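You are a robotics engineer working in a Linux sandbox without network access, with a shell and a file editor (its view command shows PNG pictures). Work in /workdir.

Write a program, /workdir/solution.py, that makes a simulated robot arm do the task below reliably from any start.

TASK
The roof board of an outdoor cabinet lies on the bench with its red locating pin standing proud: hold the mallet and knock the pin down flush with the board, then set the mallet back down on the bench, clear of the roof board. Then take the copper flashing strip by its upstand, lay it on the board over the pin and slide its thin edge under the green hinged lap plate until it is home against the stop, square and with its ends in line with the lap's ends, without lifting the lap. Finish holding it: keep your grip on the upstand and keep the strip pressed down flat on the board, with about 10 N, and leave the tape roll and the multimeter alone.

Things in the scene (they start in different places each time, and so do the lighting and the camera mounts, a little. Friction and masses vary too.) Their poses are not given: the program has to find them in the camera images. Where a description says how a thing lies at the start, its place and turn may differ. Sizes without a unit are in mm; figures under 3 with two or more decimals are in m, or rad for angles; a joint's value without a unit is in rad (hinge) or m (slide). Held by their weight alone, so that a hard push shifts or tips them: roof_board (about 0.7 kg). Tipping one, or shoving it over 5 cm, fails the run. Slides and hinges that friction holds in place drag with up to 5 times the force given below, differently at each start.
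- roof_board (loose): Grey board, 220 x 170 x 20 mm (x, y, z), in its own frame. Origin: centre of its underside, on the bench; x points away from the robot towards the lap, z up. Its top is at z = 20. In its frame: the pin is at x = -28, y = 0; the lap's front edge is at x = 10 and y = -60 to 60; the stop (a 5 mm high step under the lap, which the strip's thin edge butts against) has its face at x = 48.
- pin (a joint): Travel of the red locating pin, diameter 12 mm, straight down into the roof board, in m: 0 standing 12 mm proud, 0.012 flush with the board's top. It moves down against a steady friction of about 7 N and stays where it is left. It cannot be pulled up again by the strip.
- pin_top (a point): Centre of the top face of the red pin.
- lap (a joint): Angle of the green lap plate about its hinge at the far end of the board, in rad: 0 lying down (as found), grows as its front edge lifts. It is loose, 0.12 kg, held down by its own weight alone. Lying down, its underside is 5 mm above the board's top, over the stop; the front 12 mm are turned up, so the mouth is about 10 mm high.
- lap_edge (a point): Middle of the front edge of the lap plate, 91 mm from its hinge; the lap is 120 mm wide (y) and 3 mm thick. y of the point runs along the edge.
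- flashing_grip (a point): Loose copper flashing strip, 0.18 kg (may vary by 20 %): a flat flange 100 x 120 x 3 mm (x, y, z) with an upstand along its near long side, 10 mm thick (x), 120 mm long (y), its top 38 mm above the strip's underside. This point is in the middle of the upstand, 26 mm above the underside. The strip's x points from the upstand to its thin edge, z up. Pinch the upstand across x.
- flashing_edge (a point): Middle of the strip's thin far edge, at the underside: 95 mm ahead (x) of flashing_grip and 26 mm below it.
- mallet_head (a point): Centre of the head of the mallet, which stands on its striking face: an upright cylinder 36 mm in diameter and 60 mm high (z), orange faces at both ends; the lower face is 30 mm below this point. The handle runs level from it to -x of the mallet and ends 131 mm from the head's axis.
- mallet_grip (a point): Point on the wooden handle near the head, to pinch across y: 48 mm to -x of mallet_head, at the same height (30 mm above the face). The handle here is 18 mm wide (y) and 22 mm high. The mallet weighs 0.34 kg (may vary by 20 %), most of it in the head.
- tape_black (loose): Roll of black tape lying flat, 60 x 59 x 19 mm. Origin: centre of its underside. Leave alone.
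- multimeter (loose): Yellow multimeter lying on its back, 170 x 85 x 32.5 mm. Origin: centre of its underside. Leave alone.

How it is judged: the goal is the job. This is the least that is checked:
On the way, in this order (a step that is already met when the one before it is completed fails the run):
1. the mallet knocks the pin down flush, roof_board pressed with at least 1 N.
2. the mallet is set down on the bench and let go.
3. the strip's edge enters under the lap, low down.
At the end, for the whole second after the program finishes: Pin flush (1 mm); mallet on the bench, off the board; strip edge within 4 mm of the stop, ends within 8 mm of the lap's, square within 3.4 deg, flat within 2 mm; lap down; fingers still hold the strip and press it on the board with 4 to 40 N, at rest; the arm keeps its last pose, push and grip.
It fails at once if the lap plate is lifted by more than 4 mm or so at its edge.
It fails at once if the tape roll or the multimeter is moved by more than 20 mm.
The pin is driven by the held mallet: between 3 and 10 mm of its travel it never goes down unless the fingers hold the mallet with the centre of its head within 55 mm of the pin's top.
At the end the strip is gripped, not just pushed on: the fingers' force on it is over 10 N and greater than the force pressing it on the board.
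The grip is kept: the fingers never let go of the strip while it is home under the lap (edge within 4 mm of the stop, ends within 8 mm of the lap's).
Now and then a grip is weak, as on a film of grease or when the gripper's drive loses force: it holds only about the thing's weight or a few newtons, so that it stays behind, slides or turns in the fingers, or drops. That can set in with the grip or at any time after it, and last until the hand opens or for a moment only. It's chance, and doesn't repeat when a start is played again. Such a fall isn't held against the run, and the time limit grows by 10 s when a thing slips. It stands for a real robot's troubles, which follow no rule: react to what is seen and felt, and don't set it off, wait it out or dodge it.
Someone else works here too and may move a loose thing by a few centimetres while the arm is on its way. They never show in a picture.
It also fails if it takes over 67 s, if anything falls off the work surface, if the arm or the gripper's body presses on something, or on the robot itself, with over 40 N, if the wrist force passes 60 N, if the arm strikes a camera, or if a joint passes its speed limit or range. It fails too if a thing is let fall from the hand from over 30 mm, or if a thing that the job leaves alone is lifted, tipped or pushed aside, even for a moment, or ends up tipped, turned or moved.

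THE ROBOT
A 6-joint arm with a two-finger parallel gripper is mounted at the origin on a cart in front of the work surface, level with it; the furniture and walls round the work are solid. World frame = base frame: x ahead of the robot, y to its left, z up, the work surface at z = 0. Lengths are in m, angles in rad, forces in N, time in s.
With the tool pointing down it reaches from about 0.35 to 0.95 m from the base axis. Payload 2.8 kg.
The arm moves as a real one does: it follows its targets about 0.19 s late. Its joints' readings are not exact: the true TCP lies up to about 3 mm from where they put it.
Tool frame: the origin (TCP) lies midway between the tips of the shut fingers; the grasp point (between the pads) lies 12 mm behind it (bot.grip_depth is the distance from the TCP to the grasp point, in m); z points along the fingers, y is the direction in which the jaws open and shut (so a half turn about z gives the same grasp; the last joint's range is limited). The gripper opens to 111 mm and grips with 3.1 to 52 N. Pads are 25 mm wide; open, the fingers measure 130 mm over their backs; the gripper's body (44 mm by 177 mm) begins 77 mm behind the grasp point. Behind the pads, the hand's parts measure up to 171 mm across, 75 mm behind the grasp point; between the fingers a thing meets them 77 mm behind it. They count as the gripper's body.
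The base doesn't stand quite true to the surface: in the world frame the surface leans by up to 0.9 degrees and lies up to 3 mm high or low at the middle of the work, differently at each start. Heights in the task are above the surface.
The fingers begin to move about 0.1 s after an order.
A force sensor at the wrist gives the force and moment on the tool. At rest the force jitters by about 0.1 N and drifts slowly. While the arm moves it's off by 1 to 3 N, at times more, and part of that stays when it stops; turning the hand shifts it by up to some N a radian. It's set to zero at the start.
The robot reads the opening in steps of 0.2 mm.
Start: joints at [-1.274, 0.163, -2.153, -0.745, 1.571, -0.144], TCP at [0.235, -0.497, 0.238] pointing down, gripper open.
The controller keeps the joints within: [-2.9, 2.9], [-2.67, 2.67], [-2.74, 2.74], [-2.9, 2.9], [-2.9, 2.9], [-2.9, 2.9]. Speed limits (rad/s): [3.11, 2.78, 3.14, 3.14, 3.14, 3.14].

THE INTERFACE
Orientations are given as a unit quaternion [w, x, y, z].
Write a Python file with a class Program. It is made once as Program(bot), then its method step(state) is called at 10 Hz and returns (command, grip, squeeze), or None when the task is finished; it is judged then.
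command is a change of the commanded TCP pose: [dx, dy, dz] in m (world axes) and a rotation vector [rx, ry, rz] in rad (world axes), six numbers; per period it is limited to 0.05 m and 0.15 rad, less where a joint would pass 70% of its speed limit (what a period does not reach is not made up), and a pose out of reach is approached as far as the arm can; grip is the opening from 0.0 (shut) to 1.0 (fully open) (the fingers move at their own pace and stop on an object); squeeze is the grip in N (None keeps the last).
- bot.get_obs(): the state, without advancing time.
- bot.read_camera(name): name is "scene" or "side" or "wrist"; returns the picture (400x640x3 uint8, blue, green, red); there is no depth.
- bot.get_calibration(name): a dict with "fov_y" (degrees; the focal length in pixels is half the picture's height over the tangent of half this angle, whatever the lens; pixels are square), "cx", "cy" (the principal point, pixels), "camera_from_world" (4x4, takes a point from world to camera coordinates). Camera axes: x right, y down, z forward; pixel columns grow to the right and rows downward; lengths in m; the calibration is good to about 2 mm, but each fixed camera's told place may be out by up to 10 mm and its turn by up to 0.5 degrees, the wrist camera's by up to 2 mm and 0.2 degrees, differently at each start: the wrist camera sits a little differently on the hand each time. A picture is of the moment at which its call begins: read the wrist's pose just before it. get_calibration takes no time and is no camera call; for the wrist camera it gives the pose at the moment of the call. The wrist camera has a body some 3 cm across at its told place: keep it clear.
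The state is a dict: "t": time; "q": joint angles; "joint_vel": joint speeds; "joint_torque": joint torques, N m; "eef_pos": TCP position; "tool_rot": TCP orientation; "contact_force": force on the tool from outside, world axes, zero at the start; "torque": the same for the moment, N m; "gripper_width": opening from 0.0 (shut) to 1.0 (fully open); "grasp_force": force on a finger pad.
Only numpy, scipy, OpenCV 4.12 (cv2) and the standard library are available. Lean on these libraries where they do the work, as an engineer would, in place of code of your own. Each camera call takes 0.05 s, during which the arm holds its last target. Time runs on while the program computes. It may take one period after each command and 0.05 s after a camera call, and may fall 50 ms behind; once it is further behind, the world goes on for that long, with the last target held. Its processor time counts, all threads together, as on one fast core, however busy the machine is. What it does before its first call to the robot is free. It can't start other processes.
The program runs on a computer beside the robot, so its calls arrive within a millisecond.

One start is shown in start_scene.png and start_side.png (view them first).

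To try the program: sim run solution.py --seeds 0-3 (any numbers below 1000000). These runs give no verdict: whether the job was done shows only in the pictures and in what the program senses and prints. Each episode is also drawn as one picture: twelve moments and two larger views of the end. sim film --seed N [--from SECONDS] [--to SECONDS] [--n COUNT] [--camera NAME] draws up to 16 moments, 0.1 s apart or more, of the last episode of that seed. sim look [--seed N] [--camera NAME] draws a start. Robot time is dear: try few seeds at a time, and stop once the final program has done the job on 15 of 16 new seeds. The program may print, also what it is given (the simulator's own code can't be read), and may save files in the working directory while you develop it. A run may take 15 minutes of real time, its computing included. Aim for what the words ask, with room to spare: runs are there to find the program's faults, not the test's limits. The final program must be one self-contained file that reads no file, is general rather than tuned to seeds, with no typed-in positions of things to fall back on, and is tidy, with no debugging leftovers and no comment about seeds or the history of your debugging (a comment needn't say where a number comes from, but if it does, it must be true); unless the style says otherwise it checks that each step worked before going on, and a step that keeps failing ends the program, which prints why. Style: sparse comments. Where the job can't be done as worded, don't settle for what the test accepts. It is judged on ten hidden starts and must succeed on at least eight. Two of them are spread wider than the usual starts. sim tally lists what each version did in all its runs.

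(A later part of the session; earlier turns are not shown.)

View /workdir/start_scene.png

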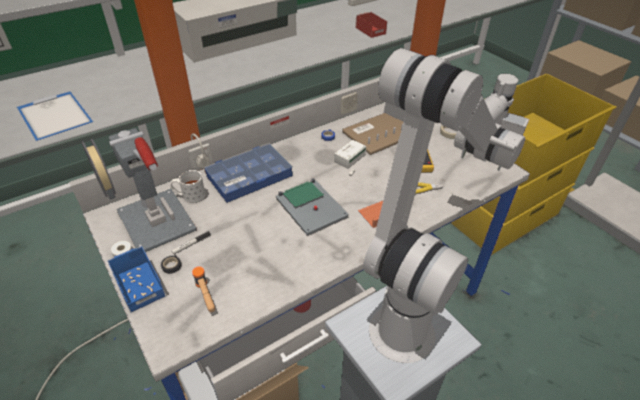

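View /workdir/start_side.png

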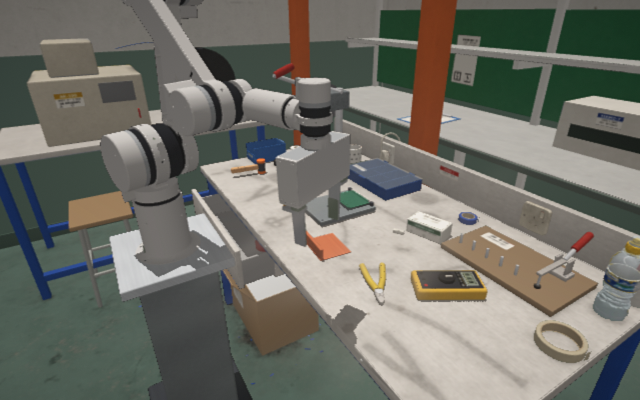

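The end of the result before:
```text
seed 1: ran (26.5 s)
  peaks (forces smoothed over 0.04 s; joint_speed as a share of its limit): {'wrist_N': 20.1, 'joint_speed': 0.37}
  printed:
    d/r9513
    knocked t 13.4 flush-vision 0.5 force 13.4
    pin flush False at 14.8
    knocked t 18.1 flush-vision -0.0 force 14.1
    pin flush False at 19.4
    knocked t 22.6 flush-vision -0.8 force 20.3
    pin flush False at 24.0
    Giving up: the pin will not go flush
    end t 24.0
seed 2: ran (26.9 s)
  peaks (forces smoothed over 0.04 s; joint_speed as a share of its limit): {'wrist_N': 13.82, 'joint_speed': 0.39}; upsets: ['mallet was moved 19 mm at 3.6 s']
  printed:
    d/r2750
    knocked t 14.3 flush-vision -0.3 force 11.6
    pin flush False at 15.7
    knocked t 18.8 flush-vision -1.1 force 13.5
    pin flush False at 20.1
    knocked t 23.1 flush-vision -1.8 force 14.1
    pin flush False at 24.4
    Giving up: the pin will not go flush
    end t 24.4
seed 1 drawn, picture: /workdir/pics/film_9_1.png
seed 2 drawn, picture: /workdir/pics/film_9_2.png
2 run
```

```bash
cd /workdir; sed -n '/^8\.[0-9]* .*knock/,/^23/p' d/r9513/log.txt | sed 's/drive_pin.knock.knock//' | cut -c1-170 | grep -v -e carry; ls d/r9513 d/r2750 | tr '\n' ' '
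```

```text
   HELD 0.98 [-0.15  0.01 -0.29] [-0.06  0.27  0.03] world [445.23  59.12  37.12] [-0.13 -0.15 10.36]
   HELD 0.98 [-0.14  0.   -0.32] [-0.07  0.22  0.01] world [446.01  54.89  37.32] [-0.11 -0.31 10.2 ]
   SPOT board True 0.99 [465.52  58.81  -1.  ] [ 0.    0.07 10.01] 
8.45 /move cmd [412.23  48.26  51.55] err [ 0.06 -0.1   2.47] F [ 0.41  0.71 -3.38] M [-0.03  0.12  0.01] g 52 17.7 proud 12.00
8.60 /move cmd [412.04  48.67  49.66] err [ 0.47 -0.8   4.5 ] F [-0.27  1.14 -3.28] M [-0.01  0.15 -0.  ] g 52 17.7 proud 12.00
8.70 /move cmd [412.04  48.67  49.66] err [ 0.85 -0.67  4.24] F [-0.01  0.65 -3.03] M [-0.01  0.1   0.01] g 52 17.7 proud 12.00
8.80 /move cmd [412.04  48.67  49.66] err [ 0.45 -0.47  2.33] F [ 0.21  0.45 -3.13] M [-0.01  0.12  0.04] g 52 17.7 proud 12.00
8.90 /move cmd [412.04  48.67  49.66] err [-0.52 -0.31  0.13] F [-0.32  0.36 -3.45] M [-0.03  0.15  0.01] g 52 17.7 proud 12.00
9.00 /touch_down cmd [412.04  48.67  49.16] err [-0.5  -0.23  0.36] F [0. 0. 0.] M [0. 0. 0.] g 52 17.7 proud 12.00
9.10 /touch_down cmd [412.04  48.67  48.66] err [-0.19 -0.24  1.17] F [ 0.01  0.03 -0.01] M [-0.  0.  0.] g 52 17.7 proud 12.00
9.20 /touch_down cmd [412.04  48.67  48.16] err [ 0.15 -0.25  2.02] F [0.33 0.22 0.34] M [-0.01  0.01 -0.02] g 52 17.7 proud 12.00
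9.30 /touch_down cmd [412.04  48.67  47.66] err [ 0.41 -0.28  2.58] F [0.39 0.41 0.37] M [-0.01  0.    0.01] g 52 17.7 proud 12.00
9.40 /touch_down cmd [412.04  48.67  47.16] err [ 0.09 -0.26  2.29] F [-0.03  0.3  -0.27] M [-0.01  0.01  0.01] g 52 17.7 proud 12.00
9.50 /touch_down cmd [412.04  48.67  46.66] err [-0.2  -0.22  1.95] F [ 0.18  0.19 -0.2 ] M [-0.02  0.01 -0.01] g 52 17.7 proud 12.00
9.60  cmd [412.04  48.67  49.55] err [-0.22 -0.23 -1.38] F [-0.9   0.42  4.46] M [0.   0.12 0.01] g 52 17.7 proud 12.00
9.70  cmd [412.04  48.67  55.31] err [ 0.   -0.4  -7.28] F [-2.09  1.42  9.92] M [0.33 0.24 0.07] g 52 17.7 proud 12.00
9.80  cmd [412.04  48.67  58.19] err [  0.08  -0.49 -10.01] F [-0.06  0.38  2.79] M [ 0.11 -0.    0.02] g 52 17.7 proud 12.00
9.90  cmd [412.04  48.67  43.19] err [-0.94 -0.49  5.95] F [-0.39 -0.04 -1.04] M [-0.02  0.06  0.02] g 52 17.7 proud 12.00
10.00  cmd [412.04  48.67  43.19] err [ 1.26 -0.62 11.88] F [0.96 0.7  0.77] M [ 0.   -0.03  0.  ] g 52 17.7 proud 12.00
10.10  cmd [412.04  48.67  43.19] err [ 2.36 -0.7  11.91] F [1.44 0.33 1.19] M [ 0.01 -0.07 -0.01] g 52 17.7 proud 12.00
10.20  cmd [412.04  48.67  43.19] err [-0.06 -0.54  4.59] F [-0.01  0.31  9.52] M [-0.04 -0.57 -0.04] g 52 17.7 proud 12.00
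10.30  cmd [412.04  48.67  43.19] err [-1.28 -0.43  0.57] F [ 4.31 -0.78 11.97] M [-0.   -1.1  -0.01] g 52 17.7 proud 12.00
10.40  cmd [412.04  48.67  43.19] err [-1.48 -0.41 -0.  ] F [1.76 0.27 9.95] M [ 0.04 -0.64 -0.01] g 52 17.7 proud 12.00
   HELD 0.99 [0.1  0.03 0.1 ] [ 0.04 -0.13  0.05] world [444.42  54.98  26.68] [ 0.12 -0.54 10.02]
10.50  cmd [412.04  48.67  45.69] err [-1.46 -0.4  -2.47] F [1.15 0.14 8.77] M [ 0.04 -0.51 -0.01] g 52 17.7 proud 6.98
10.65  cmd [412.04  48.67  50.68] err [-1.43 -0.43 -7.45] F [1.04 0.3  8.4 ] M [ 0.06 -0.44  0.01] g 52 17.7 proud 6.98
10.75  cmd [412.04  48.67  53.18] err [-1.4  -0.4  -9.77] F [0.83 0.58 1.6 ] M [ 0.07 -0.13  0.01] g 52 17.7 proud 6.98
10.85  cmd [412.04  48.67  39.15] err [-2.19 -0.37  5.48] F [-0.73  1.08 -0.18] M [0.01 0.05 0.01] g 52 17.7 proud 6.98
10.95  cmd [412.04  48.67  39.15] err [ 0.32 -0.54 11.2 ] F [0.98 1.04 2.82] M [ 0.   -0.07 -0.  ] g 52 17.7 proud 6.98
11.05  cmd [412.04  48.67  39.15] err [ 1.11 -0.6  10.89] F [-0.    0.43  1.72] M [ 0.   -0.06  0.01] g 52 17.7 proud 6.98
11.15  cmd [412.04  48.67  39.15] err [-1.23 -0.43  4.08] F [ 0.53 -0.02  1.95] M [-0.01 -0.28  0.  ] g 52 17.7 proud 6.98
11.25  cmd [412.04  48.67  39.15] err [-1.56 -0.41  0.58] F [ 3.64 -0.38 12.01] M [-0.02 -1.1  -0.05] g 52 17.7 proud 6.98
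11.35  cmd [412.04  48.67  39.15] err [-1.5  -0.43  0.07] F [ 1.34 -0.34 10.03] M [-0.03 -0.55 -0.03] g 52 17.7 proud 6.98
   HELD 0.98 [ 0.07 -0.01  0.14] [-0.02 -0.12  0.05] world [444.41  54.89  22.77] [ 0.06 -0.53  9.99]
11.45  cmd [412.04  48.67  41.67] err [-1.46 -0.42 -2.41] F [ 0.84 -0.38  8.9 ] M [-0.01 -0.43 -0.03] g 52 17.7 proud 3.03
11.60  cmd [412.04  48.67  46.71] err [-1.43 -0.42 -7.39] F [ 0.64 -0.21  8.57] M [-0.03 -0.37 -0.02] g 52 17.7 proud 3.03
11.70  cmd [412.04  48.67  49.23] err [-1.37 -0.4  -9.78] F [ 0.55 -0.07  1.76] M [ 0.05 -0.17  0.02] g 52 17.7 proud 3.03
11.80  cmd [412.04  48.67  37.38] err [-2.14 -0.39  3.09] F [-0.06  0.39 -0.86] M [-0.01  0.05 -0.  ] g 52 17.7 proud 3.03
11.90  cmd [412.04  48.67  37.38] err [ 0.29 -0.55  8.72] F [-0.15  0.82  1.96] M [0.01 0.01 0.  ] g 52 17.7 proud 3.03
12.00  cmd [412.04  48.67  37.38] err [ 0.89 -0.58  8.83] F [ 0.86 -0.59  0.03] M [0.   0.01 0.01] g 52 17.7 proud 3.03
12.10  cmd [412.04  48.67  37.38] err [-0.71 -0.67  3.88] F [ 1.56  1.1  -1.48] M [0.01 0.01 0.02] g 52 17.7 proud 3.03
12.20  cmd [412.04  48.67  37.38] err [-1.32 -0.63  0.59] F [-3.58  0.58 11.79] M [0.07 0.45 0.02] g 52 17.7 proud 3.03
12.30  cmd [412.04  48.67  37.38] err [-1.12 -0.61  0.17] F [-2.47  0.71  9.25] M [0.09 0.31 0.03] g 52 17.7 proud 3.03
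   HELD 0.99 [ 0.05  0.05 -0.09] [ 0.04 -0.14  0.01] world [444.85  54.74  20.87] [ 0.08 -0.57  9.95]
12.40  cmd [412.04  48.67  37.08] err [-1.   -0.62  0.52] F [-1.93  0.24  7.48] M [0.09 0.26 0.04] g 52 17.7 proud 1.37
12.55  cmd [412.04  48.67  36.78] err [-0.58 -0.66  0.9 ] F [-0.55  0.37  3.26] M [0.02 0.09 0.01] g 52 17.7 proud 1.37
12.65  cmd [412.04  48.67  36.48] err [-0.21 -0.68  1.33] F [0.13 0.51 0.79] M [-0.01  0.01  0.  ] g 52 17.7 proud 1.37
12.75  cmd [412.04  48.67  36.18] err [ 0.02 -0.7   1.47] F [-1.18  0.09  3.38] M [-0.01  0.11  0.02] g 52 17.7 proud 1.37
   HELD 0.98 [0.04 0.   0.07] [-0.   -0.02  0.01] world [446.13  54.56  21.07] [-0.03 -0.64  9.94]
12.85  cmd [412.04  48.67  35.88] err [ 0.23 -0.74  1.64] F [-2.07  0.54  7.84] M [0.07 0.28 0.03] g 52 17.7 proud 1.37
13.00  cmd [412.04  48.67  35.58] err [ 0.48 -0.75  1.82] F [-3.43  0.01 12.2 ] M [0.07 0.41 0.03] g 52 17.7 proud 1.37
13.10  cmd [412.04  48.67  35.28] err [ 0.48 -0.76  1.98] F [-3.58  0.28 12.16] M [0.07 0.46 0.03] g 52 17.7 proud 1.37
13.20  cmd [412.04  48.67  34.98] err [ 0.44 -0.76  2.06] F [-3.22  0.03 12.32] M [0.09 0.3  0.02] g 52 17.7 proud 1.37
   HELD 0.98 [0.08 0.03 0.15] [ 0.03 -0.07  0.07] world [446.42  54.58  20.49] [-0.01 -0.77 10.01]
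13.30  cmd [412.04  48.67  34.68] err [ 0.46 -0.75  2.13] F [-2.28  0.52 12.32] M [0.07 0.16 0.02] g 52 17.7 proud 1.37
   HELD 0.98 [ 0.01 -0.02 -0.01] [-0.02  0.03 -0.  ] world [445.34  54.6   21.09] [ 0.05 -0.25  9.94]
   HELD 0.99 [0.01 0.07 0.02] [0.05 0.05 0.07] world [446.97  54.53  41.53] [-0.06 -0.9  10.  ]
   HELD 0.98 [-0.01  0.04  0.01] [0.03 0.03 0.05] world [428.14  65.8   39.73] [ 0.02  0.05 10.02]
   HELD 0.98 [-0.01  0.02  0.02] [0.01 0.04 0.01] world [422.33  75.64  36.93] [ 0.01  0.78 10.06]
   HELD 0.98 [ 0.03 -0.02  0.05] [0.01 0.04 0.01] world [423.16  74.72  40.03] [-0.01  0.78 10.35]
   HELD 0.98 [ 0.04  0.04 -0.03] [ 0.02 -0.08 -0.  ] world [444.19  57.83  43.46] [-0.15 -0.73  9.95]
   HELD 0.98 [0.03 0.04 0.02] [ 0.02 -0.02  0.  ] world [446.23  55.82  42.96] [-0.1  -0.74  9.93]
   SPOT board True 0.99 [465.59  58.73  -1.12] [ 0.    0.06 10.15] 
15.70 /move cmd [412.06  48.6   52.66] err [0.28 0.58 6.74] F [-0.18 -0.4  -0.51] M [-0.01  0.01  0.03] g 52 17.7 proud 1.37
15.85 /move cmd [412.09  48.48  44.79] err [ 0.02  0.61 13.27] F [-0.11  0.32  0.57] M [-0.01 -0.    0.02] g 52 17.7 proud 1.37
15.95 /move cmd [412.11  48.42  40.86] err [-1.09  0.75 14.21] F [-0.12 -0.14  0.02] M [0.01 0.05 0.01] g 52 17.7 proud 1.37
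16.05 /move cmd [412.11  48.42  40.86] err [-0.01  0.61 10.31] F [-0.03 -0.21  0.21] M [-0.01 -0.05  0.01] g 52 17.7 proud 1.37
16.15 /move cmd [412.11  48.42  40.86] err [-1.2   0.56  3.24] F [-0.12  0.29 -0.26] M [-0.01  0.    0.02] g 52 17.7 proud 1.37
16.25 /move cmd [412.11  48.42  40.86] err [-2.24  0.56 -0.88] F [-0.19  0.43 -0.79] M [0.01 0.03 0.02] g 52 17.7 proud 1.37
16.35 /move/settle cmd [412.11  48.42  40.86] err [-1.23  0.45 -0.39] F [-0.23 -0.1   0.17] M [-0.    0.01  0.01] g 52 17.7 proud 1.37
16.45  cmd [412.11  48.42  43.86] err [-0.62  0.45 -2.86] F [0. 0. 0.] M [0. 0. 0.] g 52 17.7 proud 1.37
16.55  cmd [412.11  48.42  46.86] err [-0.52  0.41 -5.76] F [-0.42  0.15 -0.11] M [ 0.01 -0.   -0.01] g 52 17.7 proud 1.37
16.65  cmd [412.11  48.42  35.79] err [0.36 0.35 6.71] F [-0.47 -0.09 -0.45] M [ 0.02  0.04 -0.  ] g 52 17.7 proud 1.37
16.75  cmd [412.11  48.42  35.79] err [1.61 0.24 9.87] F [-0.89  0.34  0.45] M [ 0.01  0.03 -0.  ] g 52 17.7 proud 1.37
16.85  cmd [412.11  48.42  35.79] err [1.69 0.25 9.34] F [ 0.48  0.18 -0.12] M [ 0.04 -0.03  0.  ] g 52 17.7 proud 1.37
16.95  cmd [412.11  48.42  35.79] err [0.65 0.32 5.1 ] F [-0.31 -0.13  1.05] M [0.02 0.01 0.  ] g 52 17.7 proud 1.37
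17.05  cmd [412.11  48.42  35.79] err [-0.63  0.42  1.18] F [-0.05  0.05 -0.35] M [0.02 0.02 0.  ] g 52 17.7 proud 1.37
17.15  cmd [412.11  48.42  35.79] err [-0.33  0.39  0.94] F [0.26 0.41 0.12] M [ 0.01 -0.    0.01] g 52 17.7 proud 1.37
   HELD 0.98 [-0.03 -0.    0.02] [0.03 0.08 0.06] world [445.83  55.55  20.35] [ 0.02 -0.44 10.16]
17.25  cmd [412.11  48.42  35.49] err [-0.05  0.38  1.42] F [-0.03  0.25 -0.08] M [ 0.01 -0.01 -0.01] g 52 17.7 proud 1.37
17.40  cmd [412.11  48.42  35.19] err [0.21 0.37 1.93] F [-0.06 -0.01  0.01] M [ 0.01  0.   -0.01] g 52 17.7 proud 1.37
17.50  cmd [412.11  48.42  34.89] err [0.43 0.35 2.46] F [ 0.12  0.24 -0.14] M [ 0.03 -0.01  0.01] g 52 17.7 proud 1.37
17.60  cmd [412.11  48.42  34.59] err [0.62 0.34 2.7 ] F [-0.06  0.1   0.33] M [ 0.02 -0.01  0.01] g 52 17.7 proud 1.37
   HELD 0.98 [-0.08  0.02 -0.05] [0.02 0.08 0.03] world [446.29  55.51  20.1 ] [-0.01 -0.53 10.13]
17.70  cmd [412.11  48.42  34.29] err [0.42 0.34 2.37] F [0.1  0.61 0.01] M [ 0.01 -0.02 -0.01] g 52 17.7 proud 1.37
17.85  cmd [412.11  48.42  33.99] err [0.57 0.32 2.43] F [-2.61  0.36  9.39] M [0.05 0.34 0.03] g 52 17.7 proud 1.37
17.95  cmd [412.11  48.42  33.69] err [0.67 0.34 2.7 ] F [-3.61  0.41 11.01] M [0.07 0.42 0.01] g 52 17.7 proud 1.37
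   HELD 0.98 [-0.07 -0.05 -0.02] [-0.02  0.08  0.  ] world [445.45  55.52  21.08] [ 0.03 -0.21 10.11]
   HELD 0.98 [ 0.   -0.01  0.02] [-0.   -0.03 -0.  ] world [447.3   55.42  41.95] [-0.12 -0.99 10.1 ]
   HELD 0.98 [-0.07 -0.01 -0.07] [0.02 0.05 0.05] world [428.36  65.65  40.36] [0.17 0.03 9.94]
   HELD 0.99 [-0.07 -0.03 -0.07] [0.04 0.06 0.02] world [422.1   76.15  37.42] [ 0.06  0.81 10.17]
   HELD 0.98 [-0.03 -0.05  0.08] [0.01 0.08 0.01] world [422.95  75.1   40.03] [ 0.    0.85 10.46]
   HELD 0.98 [-0.02 -0.04  0.07] [ 0.02  0.   -0.01] world [444.27  57.56  43.54] [-0.19 -0.66 10.09]
   HELD 0.98 [-0.02 -0.02 -0.  ] [0.   0.03 0.01] world [446.28  55.54  42.83] [-0.15 -0.69 10.08]
   SPOT board True 0.99 [465.48  58.79  -1.08] [ 0.    0.06 10.06] 
20.30 /move cmd [412.08  48.46  52.39] err [0.34 0.39 6.9 ] F [-0.29 -0.06 -0.54] M [-0.01  0.    0.  ] g 52 17.7 proud 1.37
20.45 /move cmd [412.02  48.54  44.23] err [ 0.13  0.2  13.68] F [ 0.59  0.37 -0.49] M [ 0.02 -0.02 -0.  ] g 52 17.7 proud 1.37
20.55 /move cmd [411.99  48.59  40.15] err [-0.88  0.3  14.82] F [-0.37 -0.16  0.01] M [ 0.02  0.06 -0.01] g 52 17.7 proud 1.37
20.65 /move cmd [411.99  48.59  40.15] err [ 0.22  0.22 10.81] F [-0.01 -0.17  0.42] M [-0.01 -0.06 -0.01] g 52 17.7 proud 1.37
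20.75 /move cmd [411.99  48.59  40.15] err [-1.13  0.33  3.38] F [-0.29 -0.02 -1.01] M [ 0.01 -0.01 -0.01] g 52 17.7 proud 1.37
20.85 /move cmd [411.99  48.59  40.15] err [-2.31  0.42 -0.94] F [-0.43 -0.26 -0.88] M [0.02 0.03 0.  ] g 52 17.7 proud 1.37
20.95 /move/settle cmd [411.99  48.59  40.15] err [-1.26  0.36 -0.44] F [-0.21 -0.42 -0.35] M [ 0.01  0.01 -0.01] g 52 17.7 proud 1.37
21.05  cmd [411.99  48.59  43.15] err [-0.65  0.28 -2.87] F [0. 0. 0.] M [0. 0. 0.] g 52 17.7 proud 1.37
21.15  cmd [411.99  48.59  46.15] err [-0.51  0.29 -5.75] F [-0.   -0.13 -0.33] M [-0.02  0.02 -0.  ] g 52 17.7 proud 1.37
21.25  cmd [411.99  48.59  35.08] err [0.42 0.24 6.82] F [-0.67 -0.37 -1.48] M [-0.01  0.08  0.  ] g 52 17.7 proud 1.37
21.35  cmd [411.99  48.59  35.08] err [ 1.78  0.12 10.05] F [-0.82  0.13 -0.3 ] M [-0.02  0.03 -0.01] g 52 17.7 proud 1.37
21.45  cmd [411.99  48.59  35.08] err [1.73 0.15 9.44] F [ 0.26 -0.22  0.57] M [ 0.   -0.03  0.  ] g 52 17.7 proud 1.37
21.55  cmd [411.99  48.59  35.08] err [0.71 0.2  5.15] F [-0.67  0.65  0.15] M [0.   0.01 0.  ] g 52 17.7 proud 1.37
21.65  cmd [411.99  48.59  35.08] err [-0.48  0.28  1.38] F [-3.99 -0.34 12.21] M [-0.05  0.49  0.  ] g 52 17.7 proud 1.37
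21.75  cmd [411.99  48.59  35.08] err [0.04 0.26 1.39] F [-2.19  0.12  7.11] M [0.05 0.24 0.01] g 52 17.7 proud 1.37
   HELD 0.98 [0.01 0.01 0.03] [ 0.01 -0.04  0.04] world [445.92  55.54  19.96] [-0.04 -0.59 10.07]
21.85  cmd [411.99  48.59  34.78] err [0.11 0.27 1.69] F [-2.26  0.21  6.46] M [0.04 0.27 0.01] g 52 17.7 proud 1.37
22.00  cmd [411.99  48.59  34.48] err [0.2  0.24 2.  ] F [-1.79  0.1   5.49] M [0.05 0.2  0.  ] g 52 17.7 proud 1.37
22.10  cmd [411.99  48.59  34.18] err [0.42 0.26 2.45] F [-0.12  0.19  0.47] M [-0.02  0.03 -0.  ] g 52 17.7 proud 1.37
22.20  cmd [411.99  48.59  33.88] err [0.58 0.22 2.6 ] F [-1.89 -0.09  5.97] M [0.01 0.22 0.  ] g 52 17.7 proud 1.37
   HELD 0.98 [-0.01 -0.02 -0.  ] [-0.03 -0.09  0.04] world [446.63  55.44  19.91] [-0.13 -0.79 10.06]
22.30  cmd [411.99  48.59  33.58] err [0.78 0.21 2.79] F [-3.54  0.01 12.32] M [0.05 0.44 0.01] g 52 17.7 proud 1.37
22.45  cmd [411.99  48.59  33.28] err [1.01 0.2  2.99] F [-4.61 -0.   15.99] M [0.09 0.56 0.03] g 52 17.7 proud 1.37
22.55  cmd [411.99  48.59  32.98] err [1.09 0.24 3.26] F [-5.62  0.03 17.95] M [0.08 0.67 0.02] g 52 17.7 proud 1.37
   HELD 0.98 [-0.04 -0.03 -0.02] [-0.02  0.04  0.  ] world [445.68  55.56  20.83] [-0.01 -0.32  9.99]
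d/r2750: 02.50.pk 04.35.pk 05.00.pk 06.15.pk 06.80.pk 07.55.pk 07.90.pk 08.25.pk 08.60.pk 08.95.pk 09.30.pk 09.45.pk 11.70.pk 12.65.pk 13.60.pk 14.05.pk 14.60.pk 14.95.pk 15.30.pk 15.65.pk 15.70.pk 16.05.pk 16.40.pk 16.65.pk 18.20.pk 18.65.pk 19.10.pk 19.45.pk 19.80.pk 20.15.pk 20.20.pk 20.55.pk 20.90.pk 21.15.pk 22.70.pk 23.35.pk 23.70.pk 24.05.pk 24.40.pk 24.45.pk log.txt  d/r9513: 02.50.pk 04.45.pk 05.50.pk 06.15.pk 06.90.pk 07.25.pk 07.60.pk 07.95.pk 08.30.pk 08.45.pk 10.50.pk 11.45.pk 12.40.pk 12.85.pk 13.30.pk 13.75.pk 14.10.pk 14.45.pk 14.80.pk 14.85.pk 15.20.pk 15.55.pk 15.70.pk 17.25.pk 17.70.pk 18.35.pk 18.70.pk 19.05.pk 19.40.pk 19.45.pk 19.80.pk 20.15.pk 20.30.pk 21.85.pk 22.30.pk 22.95.pk 23.30.pk 23.65.pk 24.00.pk 24.05.pk log.txt
```

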